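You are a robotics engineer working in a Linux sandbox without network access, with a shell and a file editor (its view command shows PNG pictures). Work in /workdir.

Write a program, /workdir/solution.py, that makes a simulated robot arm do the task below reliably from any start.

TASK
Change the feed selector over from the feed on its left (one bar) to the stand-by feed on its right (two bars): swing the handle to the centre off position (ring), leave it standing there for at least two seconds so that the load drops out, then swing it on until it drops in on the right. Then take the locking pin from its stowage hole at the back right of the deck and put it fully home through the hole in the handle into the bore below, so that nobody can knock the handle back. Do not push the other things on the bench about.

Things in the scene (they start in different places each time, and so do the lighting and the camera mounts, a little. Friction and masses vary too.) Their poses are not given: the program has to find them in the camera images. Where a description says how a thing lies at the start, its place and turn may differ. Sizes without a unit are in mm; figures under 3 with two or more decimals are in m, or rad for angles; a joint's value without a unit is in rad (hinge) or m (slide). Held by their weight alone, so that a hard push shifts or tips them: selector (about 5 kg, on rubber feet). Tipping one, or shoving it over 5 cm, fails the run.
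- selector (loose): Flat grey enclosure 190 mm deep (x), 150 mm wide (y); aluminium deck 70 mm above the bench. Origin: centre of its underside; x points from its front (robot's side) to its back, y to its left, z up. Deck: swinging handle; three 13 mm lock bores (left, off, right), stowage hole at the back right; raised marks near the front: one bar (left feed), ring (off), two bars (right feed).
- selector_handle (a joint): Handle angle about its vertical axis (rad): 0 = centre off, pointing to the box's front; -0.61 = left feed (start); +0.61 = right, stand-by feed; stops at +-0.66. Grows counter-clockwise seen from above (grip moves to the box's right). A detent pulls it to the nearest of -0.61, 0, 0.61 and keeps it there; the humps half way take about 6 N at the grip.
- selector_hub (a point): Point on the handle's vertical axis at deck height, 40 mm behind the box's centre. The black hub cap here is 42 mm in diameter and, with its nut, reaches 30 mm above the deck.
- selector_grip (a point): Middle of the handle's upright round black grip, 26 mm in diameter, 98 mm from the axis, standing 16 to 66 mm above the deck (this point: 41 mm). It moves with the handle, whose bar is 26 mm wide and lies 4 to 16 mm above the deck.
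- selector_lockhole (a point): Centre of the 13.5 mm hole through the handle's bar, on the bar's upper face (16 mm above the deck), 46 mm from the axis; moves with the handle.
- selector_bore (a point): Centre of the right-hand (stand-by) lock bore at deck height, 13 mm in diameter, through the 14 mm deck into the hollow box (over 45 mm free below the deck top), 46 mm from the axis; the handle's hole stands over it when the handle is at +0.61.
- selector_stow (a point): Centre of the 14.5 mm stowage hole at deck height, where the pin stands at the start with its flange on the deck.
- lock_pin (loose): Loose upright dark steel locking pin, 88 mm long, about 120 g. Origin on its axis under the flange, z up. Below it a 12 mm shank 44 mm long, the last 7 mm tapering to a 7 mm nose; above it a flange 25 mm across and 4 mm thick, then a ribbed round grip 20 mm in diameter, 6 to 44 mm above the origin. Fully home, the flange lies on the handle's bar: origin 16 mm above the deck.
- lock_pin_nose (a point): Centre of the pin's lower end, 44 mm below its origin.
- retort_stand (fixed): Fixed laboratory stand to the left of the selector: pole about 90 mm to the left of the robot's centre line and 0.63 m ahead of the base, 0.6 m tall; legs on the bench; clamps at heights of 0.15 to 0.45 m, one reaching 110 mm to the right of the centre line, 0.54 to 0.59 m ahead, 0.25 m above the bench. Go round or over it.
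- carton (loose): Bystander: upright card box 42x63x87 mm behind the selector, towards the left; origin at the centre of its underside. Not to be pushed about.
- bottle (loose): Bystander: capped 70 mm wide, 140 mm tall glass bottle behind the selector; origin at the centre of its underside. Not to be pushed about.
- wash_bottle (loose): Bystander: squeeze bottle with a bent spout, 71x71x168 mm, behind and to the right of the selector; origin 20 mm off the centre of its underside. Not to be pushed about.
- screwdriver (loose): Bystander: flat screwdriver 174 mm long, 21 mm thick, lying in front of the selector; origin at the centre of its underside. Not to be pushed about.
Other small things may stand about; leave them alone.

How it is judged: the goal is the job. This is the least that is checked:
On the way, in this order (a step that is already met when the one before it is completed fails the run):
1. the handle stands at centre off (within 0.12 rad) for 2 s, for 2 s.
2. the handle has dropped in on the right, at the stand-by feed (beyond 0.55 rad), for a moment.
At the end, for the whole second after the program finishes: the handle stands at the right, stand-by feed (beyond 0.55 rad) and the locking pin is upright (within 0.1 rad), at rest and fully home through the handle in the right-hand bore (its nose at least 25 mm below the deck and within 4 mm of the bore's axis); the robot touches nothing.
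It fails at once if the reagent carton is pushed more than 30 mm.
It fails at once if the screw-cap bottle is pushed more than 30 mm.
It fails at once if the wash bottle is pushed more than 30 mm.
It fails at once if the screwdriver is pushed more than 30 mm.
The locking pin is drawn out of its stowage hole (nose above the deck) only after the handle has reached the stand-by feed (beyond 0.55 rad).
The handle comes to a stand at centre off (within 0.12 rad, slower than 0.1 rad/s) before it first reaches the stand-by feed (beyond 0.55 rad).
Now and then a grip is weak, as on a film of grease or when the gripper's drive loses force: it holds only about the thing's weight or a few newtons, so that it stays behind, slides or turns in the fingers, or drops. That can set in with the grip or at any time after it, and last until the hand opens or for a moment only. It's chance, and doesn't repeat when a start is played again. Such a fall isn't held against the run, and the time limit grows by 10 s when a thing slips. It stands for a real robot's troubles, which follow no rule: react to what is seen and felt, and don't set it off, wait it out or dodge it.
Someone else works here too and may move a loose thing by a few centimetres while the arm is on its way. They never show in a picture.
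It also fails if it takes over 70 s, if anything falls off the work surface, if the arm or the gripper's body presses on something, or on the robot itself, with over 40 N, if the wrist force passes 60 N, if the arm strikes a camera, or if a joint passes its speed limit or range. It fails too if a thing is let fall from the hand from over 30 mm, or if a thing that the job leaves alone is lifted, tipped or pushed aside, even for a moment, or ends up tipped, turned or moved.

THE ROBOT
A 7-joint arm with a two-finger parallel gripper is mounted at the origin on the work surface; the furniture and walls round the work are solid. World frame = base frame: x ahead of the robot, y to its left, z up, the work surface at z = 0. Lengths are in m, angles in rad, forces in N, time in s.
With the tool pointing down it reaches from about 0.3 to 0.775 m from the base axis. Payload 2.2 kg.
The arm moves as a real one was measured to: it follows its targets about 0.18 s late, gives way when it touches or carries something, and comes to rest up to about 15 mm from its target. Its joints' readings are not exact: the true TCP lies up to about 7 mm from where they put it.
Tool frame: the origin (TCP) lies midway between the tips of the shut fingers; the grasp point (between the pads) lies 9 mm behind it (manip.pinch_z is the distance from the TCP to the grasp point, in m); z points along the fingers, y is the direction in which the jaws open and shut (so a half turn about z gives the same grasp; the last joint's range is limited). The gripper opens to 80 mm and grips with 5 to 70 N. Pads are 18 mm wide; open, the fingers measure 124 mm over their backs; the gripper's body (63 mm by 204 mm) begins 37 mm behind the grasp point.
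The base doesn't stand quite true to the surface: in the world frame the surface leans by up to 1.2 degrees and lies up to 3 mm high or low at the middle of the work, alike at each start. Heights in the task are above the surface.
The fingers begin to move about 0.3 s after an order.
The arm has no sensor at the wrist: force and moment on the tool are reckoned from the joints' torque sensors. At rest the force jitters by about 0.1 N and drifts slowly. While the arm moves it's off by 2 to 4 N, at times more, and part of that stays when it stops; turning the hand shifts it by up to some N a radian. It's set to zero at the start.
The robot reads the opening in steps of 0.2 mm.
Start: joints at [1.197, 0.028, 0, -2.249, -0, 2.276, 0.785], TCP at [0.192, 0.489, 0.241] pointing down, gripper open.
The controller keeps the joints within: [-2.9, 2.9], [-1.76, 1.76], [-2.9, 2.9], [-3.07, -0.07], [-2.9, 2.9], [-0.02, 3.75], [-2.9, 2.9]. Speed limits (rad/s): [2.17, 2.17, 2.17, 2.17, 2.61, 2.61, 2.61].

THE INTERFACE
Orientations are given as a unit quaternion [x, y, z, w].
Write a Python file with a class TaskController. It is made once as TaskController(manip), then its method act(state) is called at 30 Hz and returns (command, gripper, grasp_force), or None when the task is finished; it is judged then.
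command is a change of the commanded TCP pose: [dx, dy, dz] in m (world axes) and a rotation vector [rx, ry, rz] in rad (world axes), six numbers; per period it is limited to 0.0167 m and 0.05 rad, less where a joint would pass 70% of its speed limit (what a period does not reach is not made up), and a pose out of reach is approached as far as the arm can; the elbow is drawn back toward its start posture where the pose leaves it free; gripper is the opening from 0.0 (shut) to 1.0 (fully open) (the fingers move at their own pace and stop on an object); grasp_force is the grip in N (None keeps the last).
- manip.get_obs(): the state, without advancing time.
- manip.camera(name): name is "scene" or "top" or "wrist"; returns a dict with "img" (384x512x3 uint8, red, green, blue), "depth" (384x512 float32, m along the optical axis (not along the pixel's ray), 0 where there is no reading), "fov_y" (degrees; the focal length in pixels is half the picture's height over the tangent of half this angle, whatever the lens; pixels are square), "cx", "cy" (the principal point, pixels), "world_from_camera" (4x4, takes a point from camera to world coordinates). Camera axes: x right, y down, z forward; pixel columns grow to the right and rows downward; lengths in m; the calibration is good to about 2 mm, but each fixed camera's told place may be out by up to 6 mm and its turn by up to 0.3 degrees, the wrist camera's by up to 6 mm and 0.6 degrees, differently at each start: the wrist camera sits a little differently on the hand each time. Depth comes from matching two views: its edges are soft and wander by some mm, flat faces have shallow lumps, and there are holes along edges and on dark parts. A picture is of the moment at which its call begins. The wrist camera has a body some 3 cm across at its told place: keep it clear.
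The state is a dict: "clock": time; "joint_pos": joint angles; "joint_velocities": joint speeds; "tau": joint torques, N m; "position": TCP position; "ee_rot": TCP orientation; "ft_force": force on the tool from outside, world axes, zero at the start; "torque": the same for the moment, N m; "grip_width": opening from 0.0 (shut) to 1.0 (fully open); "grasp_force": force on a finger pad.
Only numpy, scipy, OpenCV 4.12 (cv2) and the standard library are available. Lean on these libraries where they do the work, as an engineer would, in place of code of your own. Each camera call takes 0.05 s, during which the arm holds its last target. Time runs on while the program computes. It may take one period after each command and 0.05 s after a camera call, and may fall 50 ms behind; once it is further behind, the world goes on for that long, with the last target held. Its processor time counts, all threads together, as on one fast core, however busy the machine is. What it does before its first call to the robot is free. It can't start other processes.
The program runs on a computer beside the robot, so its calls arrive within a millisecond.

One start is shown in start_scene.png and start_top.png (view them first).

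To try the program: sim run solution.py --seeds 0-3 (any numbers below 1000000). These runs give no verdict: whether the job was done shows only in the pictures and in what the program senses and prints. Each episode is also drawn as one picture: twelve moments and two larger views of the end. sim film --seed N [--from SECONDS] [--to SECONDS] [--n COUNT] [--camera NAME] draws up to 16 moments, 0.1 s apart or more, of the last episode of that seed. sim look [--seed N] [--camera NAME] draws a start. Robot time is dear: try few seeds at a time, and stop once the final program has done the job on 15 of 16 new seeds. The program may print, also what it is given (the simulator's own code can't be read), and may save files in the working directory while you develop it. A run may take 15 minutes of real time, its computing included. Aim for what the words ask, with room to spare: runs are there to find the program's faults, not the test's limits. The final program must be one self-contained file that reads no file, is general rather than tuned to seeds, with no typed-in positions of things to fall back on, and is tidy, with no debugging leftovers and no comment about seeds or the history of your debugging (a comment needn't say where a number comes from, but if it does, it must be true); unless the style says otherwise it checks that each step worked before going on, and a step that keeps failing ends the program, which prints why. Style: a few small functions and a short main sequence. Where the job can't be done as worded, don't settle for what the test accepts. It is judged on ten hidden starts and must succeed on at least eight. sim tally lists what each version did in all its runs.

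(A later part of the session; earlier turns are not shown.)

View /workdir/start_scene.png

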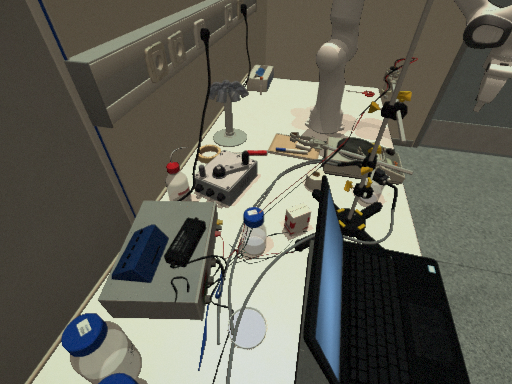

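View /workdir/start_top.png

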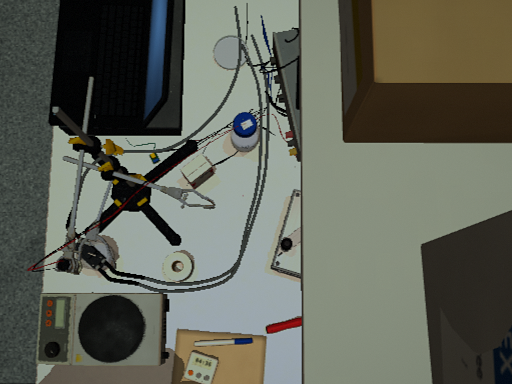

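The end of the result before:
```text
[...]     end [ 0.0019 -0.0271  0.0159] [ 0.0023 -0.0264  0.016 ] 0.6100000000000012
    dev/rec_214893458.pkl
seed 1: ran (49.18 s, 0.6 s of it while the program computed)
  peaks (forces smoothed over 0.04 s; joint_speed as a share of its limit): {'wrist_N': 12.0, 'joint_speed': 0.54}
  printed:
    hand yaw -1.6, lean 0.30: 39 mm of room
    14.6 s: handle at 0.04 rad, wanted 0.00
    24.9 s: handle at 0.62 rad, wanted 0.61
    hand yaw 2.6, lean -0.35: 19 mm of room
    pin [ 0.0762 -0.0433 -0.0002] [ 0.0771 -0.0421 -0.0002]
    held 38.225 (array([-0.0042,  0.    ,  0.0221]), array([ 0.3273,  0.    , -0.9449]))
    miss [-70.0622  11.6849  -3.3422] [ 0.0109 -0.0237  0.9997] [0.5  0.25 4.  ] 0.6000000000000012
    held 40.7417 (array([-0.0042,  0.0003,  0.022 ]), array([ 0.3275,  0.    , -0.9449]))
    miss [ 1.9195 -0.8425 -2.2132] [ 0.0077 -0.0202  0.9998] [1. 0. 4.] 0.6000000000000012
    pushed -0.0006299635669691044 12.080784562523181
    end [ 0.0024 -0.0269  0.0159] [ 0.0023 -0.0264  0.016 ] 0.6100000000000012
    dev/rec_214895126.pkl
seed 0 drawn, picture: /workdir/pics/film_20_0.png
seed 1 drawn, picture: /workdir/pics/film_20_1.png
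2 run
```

```bash
cd /workdir; cat > dev/show.py <<'E'
import sys,pickle,numpy as np,cv2
np.set_printoptions(precision=1,suppress=True,linewidth=200,floatmode='fixed')
log,pics,off=pickle.load(open(sys.argv[1],'rb'))
t0,t1,n=(float(a) for a in sys.argv[2:5])
for l in log[::int(n)]:
    if t0<=l['clock']<=t1: print('%.2f'%l['clock'],l['pose'][:3]*1000,'err',(l['point']-l['pose'][:3])*1000,'trim',l['trim'][:3]*1000,'F',l['ft_force'],'w %.1f g %.1f'%(l['grip_width']*80,l['grasp_force']))
ims=[]
for n,st,c in pics:
    if n=='wrist' and st['clock']>1:
        im=c['img'][...,::-1].copy();cv2.putText(im,'%.1f'%st['clock'],(5,20),0,.7,(0,0,255),2);ims.append(im)
ims=ims[-16:]
ims+=[ims[0]*0]*(-len(ims)%4)
cv2.imwrite('dev/a.png',np.vstack([np.hstack(ims[i:i+4]) for i in range(0,len(ims),4)]))
E
python3 dev/show.py dev/rec_214895126.pkl 5 50 7
```

View /workdir/dev/a.png

View /workdir/pics/film_20_1.png

```text
5.00 [ 547.5 -250.0  250.0] err [-4.5 -3.5  0.4] trim [ 4.5 -1.9  1.2] F [-8.1  6.7  0.2] w 80.0 g 0.0
5.43 [ 547.5 -250.0  250.0] err [0.4 0.3 1.0] trim [ 6.1 -0.3  0.2] F [-7.7  8.1  1.9] w 80.0 g 0.0
5.67 [ 547.5 -250.0  250.0] err [0.6 0.7 0.5] trim [ 6.0 -0.4  0.0] F [-8.3  8.1  0.6] w 80.0 g 0.0
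5.90 [ 547.5 -250.0  250.0] err [ 0.3  1.5 -0.2] trim [ 6.0 -0.4  0.0] F [-8.0 10.2  0.4] w 66.0 g 0.0
6.13 [ 547.5 -250.0  250.0] err [ 2.6 -2.0  1.4] trim [ 6.0 -0.4  0.0] F [-7.5  9.8 -0.8] w 64.0 g 0.0
6.37 [ 541.9 -240.0  241.5] err [ 11.3 -14.1   9.8] trim [ 3.4  1.9 -1.4] F [-6.5  8.3  0.3] w 64.0 g 0.0
6.60 [ 524.8 -209.5  215.5] err [ 25.5 -31.2  19.0] trim [ 3.4  1.9 -1.4] F [-3.9  8.0  1.6] w 64.0 g 0.0
6.83 [ 506.2 -176.1  187.0] err [ 31.0 -33.7  18.4] trim [ 3.4  1.9 -1.4] F [-5.7 10.3  1.0] w 64.0 g 0.0
7.07 [ 493.1 -152.7  167.1] err [ 25.5 -22.8   9.6] trim [ 3.4  1.9 -1.4] F [-6.0  6.6  1.8] w 64.0 g 0.0
7.30 [ 491.5 -149.9  164.7] err [12.9 -2.8 -5.8] trim [0.9 3.7 1.0] F [-5.9  9.5 -0.1] w 64.0 g 0.0
7.53 [ 491.5 -149.9  164.7] err [ 7.6  0.7 -4.6] trim [-2.6  3.6  4.4] F [-6.2  9.6  0.7] w 64.0 g 0.0
7.77 [ 491.5 -149.9  164.7] err [4.3 1.2 0.8] trim [-6.0  2.8  5.3] F [-3.4  9.4  2.5] w 64.0 g 0.0
8.05 [ 491.2 -149.4  164.9] err [0.7 1.2 1.4] trim [-7.6  1.8  4.1] F [-4.1  8.3  2.0] w 64.0 g 0.0
8.28 [ 489.6 -147.3  165.7] err [ 0.9 -0.4 -0.6] trim [-7.5  0.7  3.6] F [-4.9  9.1  2.2] w 64.0 g 0.0
8.52 [ 489.3 -146.9  162.3] err [0.6 0.6 3.0] trim [-7.8  0.2  3.9] F [-5.6  9.1  2.0] w 64.0 g 0.0
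8.75 [ 489.4 -147.0  147.9] err [-1.1  1.5 15.7] trim [-7.8 -0.6  2.7] F [-5.2  9.8  1.7] w 64.0 g 0.0
8.98 [ 489.5 -147.1  131.1] err [-4.9  1.6 22.8] trim [-7.6 -0.8  2.2] F [-5.4 10.5  0.4] w 64.0 g 0.0
9.22 [ 489.5 -147.2  119.3] err [-6.7  1.1 16.2] trim [-4.6 -1.4 -0.8] F [-5.6 10.0  2.2] w 64.0 g 0.0
9.45 [ 489.5 -147.2  117.9] err [-8.5  1.6  1.8] trim [-1.1 -2.3 -3.6] F [-4.4  8.2  1.1] w 64.0 g 0.0
9.68 [ 489.5 -147.2  117.9] err [-7.8  1.0 -2.3] trim [ 2.4 -3.3 -2.5] F [-4.4 10.1  2.1] w 64.0 g 0.0
9.92 [ 489.5 -147.2  117.9] err [-4.0 -0.5 -0.1] trim [ 5.7 -3.3 -1.8] F [-7.9  9.7  0.2] w 64.0 g 0.0
10.15 [ 489.5 -147.2  117.9] err [-0.6 -0.6  0.8] trim [ 7.1 -2.8 -2.2] F [-5.1  8.8  1.4] w 64.0 g 0.0
10.38 [ 489.5 -147.2  117.9] err [ 1.0 -0.3 -0.2] trim [ 7.1 -2.7 -2.3] F [-5.2  8.6  1.1] w 64.0 g 0.0
10.62 [ 489.5 -147.2  117.9] err [ 1.3 -0.2 -0.6] trim [ 7.1 -2.7 -2.3] F [-4.4  9.5  1.2] w 58.0 g 0.0
10.85 [ 489.5 -147.2  117.9] err [ 1.4 -0.2 -0.5] trim [ 7.1 -2.7 -2.3] F [-4.1  9.3  1.3] w 35.2 g 0.0
11.08 [ 489.5 -147.4  117.9] err [ 0.6  1.1 -0.6] trim [ 7.0 -2.8 -2.2] F [-8.0 11.4  2.8] w 25.0 g 40.0
11.32 [ 487.5 -152.2  117.9] err [ 2.6  5.9 -0.7] trim [ 6.6 -3.7 -1.8] F [-5.9 10.8  1.4] w 25.0 g 40.0
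11.55 [ 484.2 -162.1  118.0] err [ 4.1 11.7 -0.8] trim [ 5.5 -6.0 -1.3] F [-4.1 11.8 -0.2] w 25.0 g 40.0
11.78 [ 482.1 -172.4  118.1] err [ 3.1 12.8 -1.0] trim [ 4.1 -9.5 -0.7] F [-6.0 11.6 -1.8] w 25.0 g 40.0
12.02 [ 481.0 -182.9  118.1] err [ 1.4 11.3 -1.3] trim [  3.2 -12.8   0.1] F [-3.7  9.9 -2.6] w 25.0 g 40.0
12.25 [ 481.1 -193.5  118.2] err [-0.0  7.2 -1.6] trim [  3.0 -13.8   1.1] F [-4.3  8.3 -2.5] w 25.0 g 40.0
12.48 [ 482.0 -202.5  118.3] err [-0.4  4.1 -1.9] trim [  2.8 -12.6   2.3] F [-4.9  9.7 -2.6] w 25.0 g 40.0
12.72 [ 482.4 -204.7  118.3] err [ 0.1 -0.3 -2.0] trim [  2.6 -11.6   3.6] F [-7.0  9.2 -3.2] w 25.0 g 40.0
12.95 [ 482.4 -204.7  118.3] err [ 0.4 -1.6 -2.0] trim [  2.4 -10.6   5.0] F [-6.5  9.2 -4.3] w 25.0 g 40.0
13.18 [ 482.4 -204.7  118.3] err [ 0.4 -1.6 -2.0] trim [ 2.1 -9.5  6.4] F [-6.3  9.2 -4.4] w 25.0 g 40.0
13.42 [ 482.4 -204.7  118.3] err [ 0.4 -1.6 -2.0] trim [ 1.9 -8.4  7.8] F [-6.3  9.1 -4.4] w 25.0 g 40.0
13.65 [ 482.4 -204.7  118.3] err [ 0.4 -1.6 -2.0] trim [ 1.8 -8.3  8.0] F [-6.2  9.2 -4.4] w 25.0 g 40.0
13.88 [ 482.4 -204.7  118.3] err [ 1.1 -2.4 -0.8] trim [ 1.8 -8.3  8.0] F [-8.1  8.7 -0.7] w 31.0 g 0.0
14.12 [ 482.4 -204.7  118.3] err [ 2.8 -4.5  3.3] trim [ 1.8 -8.3  8.0] F [-7.4  8.0  0.5] w 53.8 g 0.0
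14.35 [ 482.4 -204.7  118.3] err [ 2.9 -4.6  3.5] trim [ 1.8 -8.3  8.0] F [-7.3  8.0  0.6] w 59.9 g 0.0
14.58 [ 482.4 -204.7  118.3] err [ 2.9 -4.6  3.5] trim [-0.2 -5.1  5.6] F [-7.7  8.3  0.3] w 59.9 g 0.0
14.87 [ 482.4 -204.7  118.3] err [ 2.8 -4.4  3.5] trim [-2.3 -1.8  3.1] F [-7.7  8.9  0.1] w 59.9 g 0.0
15.10 [ 482.4 -204.7  118.3] err [ 2.1 -3.9  3.2] trim [-4.0  1.0  0.8] F [-8.1  6.4  1.3] w 59.9 g 0.0
15.33 [ 482.4 -204.7  118.3] err [-0.1 -2.6  1.4] trim [-4.7  3.3 -0.8] F [-7.2  6.5 -0.7] w 59.9 g 0.0
15.57 [ 482.4 -204.7  118.3] err [-1.5 -0.9  0.1] trim [-3.9  4.4 -1.2] F [-6.7  6.2 -0.2] w 59.9 g 0.0
15.80 [ 482.4 -204.7  118.3] err [-1.2  0.5 -0.1] trim [-2.9  4.4 -1.2] F [-8.1  6.6 -0.4] w 59.9 g 0.0
16.03 [ 482.4 -204.7  118.3] err [-0.9  0.8 -0.1] trim [-2.2  3.9 -1.1] F [-9.9  6.3 -0.2] w 59.9 g 0.0
16.27 [ 482.4 -204.7  118.3] err [-0.2  0.2  0.2] trim [-1.8  3.5 -1.2] F [-9.6  7.0  0.4] w 59.9 g 0.0
16.50 [ 482.4 -204.7  118.3] err [ 0.3 -0.2  0.2] trim [-1.9  3.6 -1.3] F [-8.9  6.3  0.5] w 59.9 g 0.0
16.73 [ 482.4 -204.7  118.3] err [ 0.2 -0.1 -0.0] trim [-2.1  3.7 -1.4] F [-9.5  6.5  1.4] w 59.9 g 0.0
16.97 [ 482.4 -204.7  118.3] err [ 0.1  0.0 -0.2] trim [-2.2  3.7 -1.3] F [-9.4  6.5  1.1] w 59.9 g 0.0
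17.20 [ 482.4 -204.7  118.3] err [ 0.1  0.1 -0.2] trim [-2.2  3.6 -1.2] F [-9.4  6.5  1.3] w 59.9 g 0.0
17.43 [ 482.4 -204.7  118.3] err [ 0.1  0.1 -0.2] trim [-2.2  3.6 -1.0] F [-9.5  6.6  1.3] w 59.9 g 0.0
17.67 [ 482.4 -204.7  118.3] err [ 0.1  0.1 -0.2] trim [-2.3  3.6 -0.9] F [-9.6  6.6  1.3] w 59.9 g 0.0
17.90 [ 482.4 -204.7  118.3] err [ 0.1  0.1 -0.2] trim [-2.3  3.5 -0.8] F [-9.5  6.7  1.2] w 59.9 g 0.0
18.13 [ 482.4 -204.7  118.3] err [ 0.1  0.1 -0.2] trim [-2.4  3.5 -0.7] F [-9.6  6.7  1.4] w 59.9 g 0.0
18.37 [ 482.4 -204.7  118.3] err [ 0.1  0.1 -0.2] trim [-2.4  3.4 -0.6] F [-9.5  6.6  1.5] w 59.9 g 0.0
18.60 [ 482.4 -204.7  118.3] err [ 0.1  0.1 -0.2] trim [-2.5  3.4 -0.4] F [-9.7  6.6  1.4] w 59.9 g 0.0
18.83 [ 482.4 -204.7  118.3] err [ 0.1  0.1 -0.2] trim [-2.5  3.4 -0.3] F [-9.7  6.6  1.3] w 59.9 g 0.0
19.07 [ 482.4 -204.7  118.3] err [ 0.1  0.1 -0.2] trim [-2.5  3.3 -0.2] F [-9.5  6.4  1.4] w 59.9 g 0.0
19.30 [ 483.6 -206.3  117.3] err [-1.1  1.7  0.8] trim [-2.5  3.3 -0.1] F [-9.5  6.3  1.4] w 59.9 g 0.0
19.53 [ 484.3 -207.2  116.7] err [-1.8  2.5  1.4] trim [-1.9  2.3 -0.6] F [-9.4  6.3  1.4] w 59.9 g 0.0
19.77 [ 484.3 -207.2  116.7] err [-1.8  2.5  1.4] trim [-0.6  0.5 -1.5] F [-9.7  6.0  1.0] w 59.9 g 0.0
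20.00 [ 484.3 -207.2  116.7] err [-1.7  2.3  1.4] trim [ 0.5 -1.1 -2.5] F [-9.3  5.8  0.8] w 59.9 g 0.0
20.23 [ 484.3 -207.2  116.7] err [-2.0  1.6  0.9] trim [ 1.8 -2.5 -3.4] F [-9.6  6.0  0.3] w 59.9 g 0.0
20.47 [ 484.3 -207.2  116.7] err [-2.5  1.1 -0.2] trim [ 3.4 -3.4 -3.6] F [-7.6  6.3 -0.6] w 59.9 g 0.0
20.70 [ 484.3 -207.2  116.7] err [-2.2  0.8 -0.5] trim [ 4.7 -3.8 -3.4] F [-7.7  5.3  1.7] w 59.9 g 0.0
20.93 [ 484.3 -207.2  116.7] err [-1.0  0.2 -0.3] trim [ 4.7 -3.8 -3.4] F [-8.1  5.4  0.6] w 59.9 g 0.0
21.17 [ 484.3 -207.2  116.7] err [-0.9  0.2 -0.4] trim [ 4.7 -3.8 -3.4] F [-7.6  5.1  0.6] w 44.4 g 0.0
21.40 [ 484.3 -207.2  116.7] err [-1.5 -0.2 -0.5] trim [ 4.7 -3.8 -3.4] F [-8.0  7.2  1.2] w 25.0 g 40.0
21.63 [ 484.8 -209.4  116.7] err [-2.0  2.1 -0.5] trim [ 5.5 -3.8 -3.1] F [-10.1   7.1   3.2] w 25.0 g 40.0
21.87 [ 487.3 -218.1  116.8] err [-4.3  9.9 -0.5] trim [ 6.7 -4.8 -2.8] F [-10.1   7.6   1.7] w 25.0 g 40.0
22.10 [ 491.3 -227.9  116.9] err [-6.3 12.0 -0.7] trim [ 8.7 -8.0 -2.4] F [-11.3   9.9   1.4] w 25.0 g 40.0
22.33 [ 496.3 -237.2  117.0] err [-7.4 10.6 -0.9] trim [ 11.2 -11.2  -1.9] F [-11.5  10.4   0.1] w 25.0 g 40.0
22.57 [ 502.2 -245.9  117.1] err [-6.7  6.4 -1.1] trim [ 13.4 -12.6  -1.3] F [-11.7   8.2   0.5] w 25.0 g 40.0
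22.80 [ 508.5 -253.3  117.1] err [-4.6  2.0 -1.2] trim [ 14.1 -11.3  -0.5] F [-11.6   6.1  -0.3] w 25.0 g 40.1
23.03 [ 510.7 -255.6  117.1] err [-1.1 -2.1 -1.3] trim [14.1 -9.1  0.4] F [-13.7   8.4   1.0] w 25.0 g 40.1
23.27 [ 510.7 -255.6  117.1] err [ 0.3 -3.4 -1.3] trim [14.0 -6.8  1.3] F [-12.2   6.3  -0.3] w 25.0 g 40.1
23.50 [ 510.7 -255.6  117.1] err [ 0.4 -3.3 -1.3] trim [13.8 -4.5  2.3] F [-13.1   5.6   0.3] w 25.0 g 40.0
23.73 [ 510.7 -255.6  117.1] err [ 0.4 -3.3 -1.4] trim [13.6 -2.2  3.2] F [-13.3   5.0   1.5] w 25.0 g 40.0
23.97 [ 510.7 -255.6  117.1] err [ 0.4 -3.3 -1.4] trim [13.6 -1.5  3.5] F [-13.0   4.7   1.3] w 25.0 g 40.0
24.20 [ 510.7 -255.6  117.1] err [ 1.6 -3.7 -1.0] trim [13.6 -1.5  3.5] F [-7.5  5.1 -0.1] w 28.4 g 0.0
24.43 [ 510.7 -255.6  117.1] err [ 8.8 -1.3  1.9] trim [13.6 -1.5  3.5] F [-9.3  5.1 -0.2] w 50.4 g 0.0
24.67 [ 510.7 -255.6  117.1] err [ 9.3 -0.8  2.1] trim [13.6 -1.5  3.5] F [-7.6  5.0 -0.3] w 59.9 g 0.0
24.90 [ 510.7 -255.6  117.1] err [ 9.0 -1.4  2.0] trim [10.6 -0.8  2.3] F [-7.3  4.7  0.4] w 59.9 g 0.0
25.18 [ 510.7 -255.6  138.1] err [  8.5  -2.4 -18.9] trim [8.1 0.2 1.3] F [-6.4  5.4  0.9] w 59.9 g 0.0
25.42 [ 510.7 -255.6  163.0] err [  8.0  -2.4 -29.2] trim [8.1 0.2 1.3] F [-7.6  3.9  0.5] w 59.9 g 0.0
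25.65 [ 515.8 -254.7  177.7] err [  2.6  -3.0 -15.8] trim [5.1 1.8 4.3] F [-7.3  4.4 -0.5] w 59.9 g 0.0
25.88 [ 531.6 -251.9  220.2] err [-10.7  -3.3 -38.4] trim [5.1 1.8 4.3] F [-9.9  5.2 -1.6] w 59.9 g 0.0
26.12 [ 541.9 -250.1  248.0] err [ -6.6  -2.2 -25.5] trim [5.1 1.8 4.3] F [-9.4  4.0 -1.3] w 59.9 g 0.0
26.35 [ 542.6 -250.0  250.0] err [2.0 0.2 2.2] trim [4.4 2.0 5.2] F [-6.6  4.9  0.5] w 59.9 g 0.0
26.58 [ 542.6 -250.0  250.0] err [2.6 3.2 5.1] trim [4.4 2.0 5.2] F [-7.1  3.3  0.3] w 59.9 g 0.0
26.82 [ 542.6 -250.0  250.0] err [2.1 4.0 4.1] trim [4.4 2.0 5.2] F [-6.6  2.6  1.6] w 59.9 g 0.0
27.05 [ 542.6 -250.0  250.0] err [7.9 2.9 4.8] trim [4.4 2.0 5.2] F [-7.0  1.2  1.4] w 59.9 g 0.0
27.28 [ 542.6 -250.0  250.0] err [13.9  0.5  4.3] trim [4.4 2.0 5.2] F [-6.0  0.9 -0.8] w 59.9 g 0.0
27.52 [ 542.6 -250.0  250.0] err [16.0  1.3  3.9] trim [4.4 2.0 5.2] F [-4.8  1.3  1.5] w 59.9 g 0.0
27.75 [ 542.6 -250.0  250.0] err [15.9  1.8  4.5] trim [4.4 2.0 5.2] F [-3.7  1.7  0.2] w 59.9 g 0.0
27.98 [ 542.6 -250.0  250.0] err [13.7 -0.8  4.4] trim [4.4 2.0 5.2] F [-0.2  1.0 -0.6] w 59.9 g 0.0
28.22 [ 542.6 -250.0  250.0] err [11.8 -1.6  4.0] trim [2.9 2.5 4.0] F [ 2.1  1.3 -2.0] w 59.9 g 0.0
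28.45 [ 542.6 -250.0  250.0] err [10.6 -0.3  2.6] trim [-0.6  3.3  1.6] F [ 0.5 -1.1  0.3] w 59.9 g 0.0
28.68 [ 542.6 -250.0  250.0] err [ 7.8  1.4 -0.1] trim [-4.1  2.6  0.9] F [ 0.7  1.3 -1.3] w 59.9 g 0.0
28.92 [ 542.6 -250.0  250.0] err [ 3.2 -0.9 -0.7] trim [-7.3  2.4  1.4] F [ 1.7  2.6 -2.4] w 59.9 g 0.0
29.46 [ 542.6 -250.0  250.0] err [-1.1 -0.6  0.3] trim [-7.3  3.0  1.3] F [ 1.7  1.6 -0.3] w 59.9 g 0.0
29.69 [ 542.6 -250.0  250.0] err [-0.2  1.6  0.2] trim [-7.3  3.0  1.3] F [-0.1  0.9 -0.7] w 53.8 g 0.0
29.93 [ 542.6 -250.0  250.0] err [-6.6  4.2 -1.8] trim [-7.3  3.0  1.3] F [2.7 3.3 0.8] w 40.3 g 0.0
30.16 [ 542.6 -250.0  250.0] err [-15.0   4.9   2.1] trim [-7.3  3.0  1.3] F [ 3.1  4.5 -0.1] w 40.0 g 0.0
30.39 [ 542.6 -250.0  250.0] err [-14.9   9.4   3.9] trim [-7.3  3.0  1.3] F [ 3.3  7.6 -0.0] w 40.0 g 0.0
30.62 [ 542.6 -250.0  250.0] err [-13.9   9.4   2.9] trim [-6.8  2.5  1.1] F [ 2.9  5.4 -2.0] w 40.0 g 0.0
30.86 [ 554.5 -246.3  235.7] err [-21.8   4.0  14.9] trim [-4.3  0.0  0.1] F [4.4 6.4 0.4] w 40.0 g 0.0
31.09 [ 583.1 -237.6  201.5] err [-36.1  -1.1  35.4] trim [-4.3  0.0  0.1] F [2.5 7.5 0.1] w 40.0 g 0.0
31.32 [ 611.6 -228.8  167.3] err [-39.4  -0.1  36.4] trim [-4.3  0.0  0.1] F [ 1.9  7.6 -2.2] w 40.0 g 0.0
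31.56 [ 623.5 -225.2  153.1] err [-25.0   4.5  14.9] trim [-3.8 -0.5 -0.4] F [2.9 8.0 0.2] w 40.0 g 0.0
31.79 [ 623.5 -225.2  153.1] err [-10.6   5.1  -1.6] trim [-0.3 -4.0 -1.8] F [ 1.6  8.2 -1.6] w 40.0 g 0.0
32.02 [ 623.5 -225.2  153.1] err [-4.5 -0.8 -0.8] trim [ 3.1 -5.3 -0.4] F [ 3.8  8.0 -1.1] w 40.0 g 0.0
32.26 [ 623.5 -225.2  153.1] err [-1.0 -2.4  2.1] trim [ 4.8 -3.8 -1.3] F [ 3.0  6.1 -1.1] w 40.0 g 0.0
32.59 [ 623.6 -225.0  153.0] err [ 1.5 -0.7 -0.3] trim [ 4.4 -2.7 -2.2] F [ 1.0  6.8 -1.2] w 40.0 g 0.0
32.83 [ 624.0 -224.0  152.5] err [ 0.9 -2.0 -0.4] trim [ 3.4 -2.2 -1.7] F [ 1.7  7.7 -0.8] w 40.0 g 0.0
33.06 [ 624.2 -223.9  149.3] err [ 0.7 -2.4  2.7] trim [ 2.8 -0.6 -1.3] F [1.5 6.8 0.1] w 40.0 g 0.0
33.29 [ 624.2 -224.1  137.1] err [ 0.5 -1.2 13.2] trim [ 2.4  0.8 -2.4] F [2.4 6.3 0.4] w 40.0 g 0.0
33.52 [ 624.3 -224.4  122.8] err [ 0.7 -0.0 15.5] trim [ 2.2  1.2 -5.8] F [1.4 7.9 0.3] w 40.0 g 0.0
33.76 [ 624.3 -224.7  108.6] err [ 2.2 -0.2 10.6] trim [ 1.1  1.4 -7.6] F [ 4.2  7.6 -0.2] w 40.0 g 0.0
33.99 [ 624.4 -224.9   97.4] err [ 2.1 -0.0  5.2] trim [-0.5  1.6 -6.7] F [ 5.1  5.4 -0.6] w 40.0 g 0.0
34.23 [ 624.4 -224.9   95.4] err [ 1.1  0.3 -1.9] trim [-1.6  1.5 -5.1] F [ 3.6  7.6 -0.1] w 40.0 g 0.0
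34.46 [ 624.4 -224.9   95.4] err [ 0.9  0.3 -2.8] trim [-2.3  1.3 -3.3] F [2.7 6.1 0.9] w 40.0 g 0.0
34.69 [ 624.4 -224.9   95.4] err [ 0.8 -0.0 -2.8] trim [-2.9  1.2 -1.3] F [2.5 6.7 0.7] w 40.0 g 0.0
34.92 [ 624.4 -224.9   95.4] err [ 0.7 -0.3 -2.7] trim [-3.4  1.4  0.6] F [ 3.7  6.6 -0.5] w 40.0 g 0.0
35.16 [ 624.4 -224.9   95.4] err [ 1.2 -0.4 -1.4] trim [-4.1  1.6  2.1] F [2.9 7.8 0.3] w 40.0 g 0.0
35.39 [ 624.4 -224.9   95.4] err [ 1.7 -0.5  0.1] trim [-4.8  1.9  2.4] F [ 2.0  7.1 -1.1] w 40.0 g 0.0
35.62 [ 624.4 -224.9   95.4] err [ 1.8 -0.6  0.3] trim [-4.8  1.9  2.4] F [ 1.8  6.8 -0.8] w 40.0 g 0.0
35.86 [ 624.4 -224.9   95.4] err [ 1.7 -0.6  0.2] trim [-4.8  1.9  2.4] F [ 1.6  7.1 -0.5] w 24.5 g 0.0
36.09 [ 624.4 -224.9   96.1] err [ 1.8 -0.6 -0.5] trim [-4.8  1.9  2.4] F [ 1.8  6.9 -0.1] w 18.9 g 40.0
36.33 [ 624.4 -224.7  106.0] err [  1.9  -0.8 -10.2] trim [-4.8  1.9  2.7] F [ 1.4  6.6 -1.6] w 18.9 g 40.0
36.56 [ 624.3 -224.4  122.5] err [  2.1  -1.2 -19.4] trim [-4.8  1.9  5.9] F [ 4.5  7.0 -5.3] w 18.9 g 40.0
36.79 [ 624.2 -224.1  139.0] err [  1.4  -1.0 -14.8] trim [-4.8  1.9  9.1] F [ 4.0  6.4 -4.5] w 18.9 g 40.0
37.02 [ 624.1 -223.8  154.8] err [ 0.2 -0.7 -9.5] trim [-4.8  1.9  9.0] F [ 4.6  6.0 -3.7] w 18.9 g 40.0
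37.26 [ 624.1 -223.7  161.4] err [-1.0 -0.2 -1.4] trim [-4.8  1.9  7.7] F [ 2.9  7.2 -4.4] w 18.9 g 40.0
37.49 [ 624.1 -223.7  161.4] err [-1.3 -0.0  2.9] trim [-3.9  1.9  5.9] F [ 4.2  7.9 -4.7] w 18.9 g 40.0
37.73 [ 624.1 -223.7  161.4] err [-1.3  0.1  2.9] trim [-3.0  1.9  3.9] F [ 4.4  7.9 -4.0] w 18.9 g 40.0
37.96 [ 624.1 -223.7  161.4] err [-1.2  0.3  2.8] trim [-2.1  1.7  1.9] F [ 4.0  8.3 -4.2] w 18.9 g 40.0
38.19 [ 624.1 -223.7  161.4] err [-1.4  0.4  2.2] trim [-1.2  1.5  0.1] F [ 4.2  8.0 -3.7] w 18.9 g 40.0
38.54 [ 616.6 -223.7  161.4] err [5.6 0.5 0.2] trim [-0.1  1.1 -0.4] F [ 5.6  6.0 -3.6] w 18.9 g 40.0
38.77 [ 598.6 -223.8  161.5] err [20.7 -0.8 -2.4] trim [-0.6  1.1 -0.4] F [ 4.8  7.8 -2.1] w 18.9 g 40.0
39.01 [ 579.8 -223.9  161.5] err [26.8 -1.5 -6.8] trim [-0.6  1.1 -0.4] F [ 3.7  6.8 -2.3] w 18.9 g 40.0
39.24 [ 561.3 -224.0  161.6] err [27.8 -1.8 -5.6] trim [-0.6  1.1 -0.4] F [ 3.1  7.7 -3.6] w 18.9 g 40.0
39.48 [ 551.9 -224.0  161.7] err [18.7 -2.2 -4.6] trim [-3.6  2.4  2.5] F [ 2.5  8.4 -2.8] w 18.9 g 40.0
39.71 [ 551.6 -224.0  161.7] err [ 6.2 -0.6 -1.6] trim [-7.1  3.4  4.6] F [ 2.3  7.7 -3.1] w 18.9 g 40.0
39.94 [ 551.6 -224.0  161.7] err [0.6 1.4 1.3] trim [-8.9  3.0  4.4] F [ 2.9  6.8 -2.3] w 18.9 g 40.0
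40.17 [ 551.6 -224.0  161.7] err [-2.1  1.5  0.9] trim [-8.1  1.8  3.5] F [ 3.6  7.0 -1.9] w 18.9 g 40.0
40.41 [ 551.6 -224.0  161.7] err [-2.6  0.9  0.4] trim [-6.4  1.0  3.2] F [ 2.2  8.0 -2.4] w 18.9 g 40.0
40.64 [ 551.6 -224.0  161.7] err [-2.6  0.9  0.4] trim [-4.5  0.4  2.9] F [ 2.7  8.2 -2.3] w 18.9 g 40.0
40.98 [ 551.4 -223.9  161.9] err [-2.4  0.7  0.2] trim [-2.7 -0.2  2.6] F [ 2.8  8.1 -2.5] w 18.9 g 40.0
41.22 [ 551.1 -223.6  162.1] err [-2.0  0.5 -0.0] trim [-1.0 -0.7  2.4] F [ 3.0  8.2 -2.4] w 18.9 g 40.0
41.45 [ 551.1 -223.6  162.1] err [-2.0  0.5 -0.0] trim [ 0.4 -1.1  2.4] F [ 2.7  8.3 -2.1] w 18.9 g 40.0
41.68 [ 551.1 -223.6  162.1] err [-2.0  0.5 -0.0] trim [ 1.8 -1.4  2.4] F [ 2.5  8.4 -2.0] w 18.9 g 40.0
41.92 [ 551.1 -223.7  160.9] err [-2.0  0.5  1.2] trim [ 3.2 -1.8  2.4] F [ 2.6  8.7 -2.0] w 18.9 g 40.0
42.15 [ 551.1 -223.7  158.1] err [-1.9  0.5  4.2] trim [ 4.5 -2.1  2.4] F [ 3.0  9.1 -1.8] w 18.9 g 40.0
42.38 [ 551.1 -223.8  155.3] err [-1.7  0.4  5.8] trim [ 5.8 -2.4  2.4] F [ 3.3  9.3 -1.5] w 18.9 g 40.0
42.62 [ 551.1 -223.8  152.5] err [-0.9  0.2  5.8] trim [ 6.7 -2.6  2.4] F [ 2.3  9.1 -2.7] w 18.9 g 40.0
42.85 [ 551.1 -223.9  149.7] err [-0.1 -0.2  5.6] trim [ 7.0 -2.6  2.4] F [ 0.7  6.2 -3.5] w 18.9 g 40.0
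43.08 [ 551.1 -223.9  146.9] err [ 0.4 -0.3  5.6] trim [ 6.9 -2.4  2.4] F [ 1.6  6.7 -2.8] w 18.9 g 40.0
43.32 [ 551.1 -224.0  144.1] err [ 0.5 -0.3  6.0] trim [ 6.9 -2.4  2.4] F [ 1.8  8.3 -2.2] w 18.9 g 40.0
43.55 [ 551.2 -224.0  138.9] err [ 0.2 -0.1  8.8] trim [ 6.9 -2.4  2.4] F [ 4.5  8.2 -2.9] w 18.9 g 40.0
43.78 [ 551.2 -224.2  131.9] err [ 0.2  0.0 10.5] trim [ 6.9 -2.4  2.4] F [ 4.0  8.2 -2.8] w 18.9 g 40.0
44.02 [ 551.2 -224.3  124.9] err [ 0.3  0.1 10.0] trim [ 6.9 -2.4  2.4] F [ 2.2  7.9 -0.2] w 18.9 g 40.0
44.25 [ 551.2 -224.4  117.9] err [ 0.2  0.3 10.1] trim [ 6.9 -2.4  2.4] F [ 2.0  9.5 -3.0] w 18.9 g 40.0
44.48 [ 551.3 -224.5  110.9] err [ 0.2  0.6 10.4] trim [ 6.9 -2.4  2.4] F [ 2.8  8.7 -1.3] w 18.9 g 40.0
44.72 [ 551.3 -224.6  103.9] err [ 0.1  1.0 10.5] trim [ 6.9 -2.4  2.4] F [ 1.8  8.8 -3.5] w 18.9 g 40.0
44.95 [ 551.3 -224.8   96.9] err [ 0.1  1.2 14.6] trim [ 6.9 -2.4  2.4] F [1.1 8.2 4.0] w 18.9 g 40.0
45.18 [ 551.4 -224.9   89.9] err [ 0.0  1.3 21.5] trim [ 6.9 -2.4  2.4] F [0.7 8.2 6.6] w 18.9 g 40.0
45.42 [ 551.3 -224.5  111.3] err [ 0.1  0.9 -0.0] trim [ 6.9 -2.4  2.4] F [ 0.4  8.6 10.5] w 18.9 g 40.0
45.65 [ 551.3 -224.5  111.3] err [0.3 0.9 0.4] trim [ 6.9 -2.4  2.4] F [ 0.7  8.3 -0.1] w 18.9 g 40.0
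45.88 [ 551.3 -224.5  111.3] err [0.3 0.9 0.4] trim [ 6.9 -2.4  2.4] F [ 0.7  7.9 -0.2] w 18.9 g 40.0
46.12 [ 551.3 -224.5  111.3] err [ 2.8 -0.2  2.0] trim [ 6.9 -2.4  2.4] F [ 1.6  7.6 -2.4] w 33.2 g 0.0
46.35 [ 551.3 -224.4  115.3] err [ 3.3 -0.5 -1.7] trim [ 5.9 -2.3  1.7] F [ 1.6  6.5 -1.8] w 33.9 g 0.0
46.58 [ 551.1 -223.9  147.3] err [  4.4  -1.5 -31.3] trim [ 5.2 -2.2  1.2] F [ 0.8  5.9 -3.3] w 33.9 g 0.0
46.82 [ 551.0 -223.5  170.6] err [  6.8  -3.0 -27.1] trim [ 5.2 -2.2  1.2] F [ 2.7  6.8 -1.2] w 33.9 g 0.0
47.05 [ 551.0 -223.5  171.3] err [ 6.2 -2.8  0.7] trim [ 1.7 -0.1  3.7] F [ 3.4  6.8 -2.1] w 33.9 g 0.0
47.28 [ 551.0 -223.5  171.3] err [ 3.7 -1.7  3.4] trim [-1.5  1.4  1.4] F [ 3.6  7.4 -3.0] w 33.9 g 0.0
47.52 [ 551.0 -223.5  171.3] err [ 2.4 -1.1  3.3] trim [-3.5  2.3 -0.9] F [ 2.8  5.7 -1.5] w 33.9 g 0.0
```

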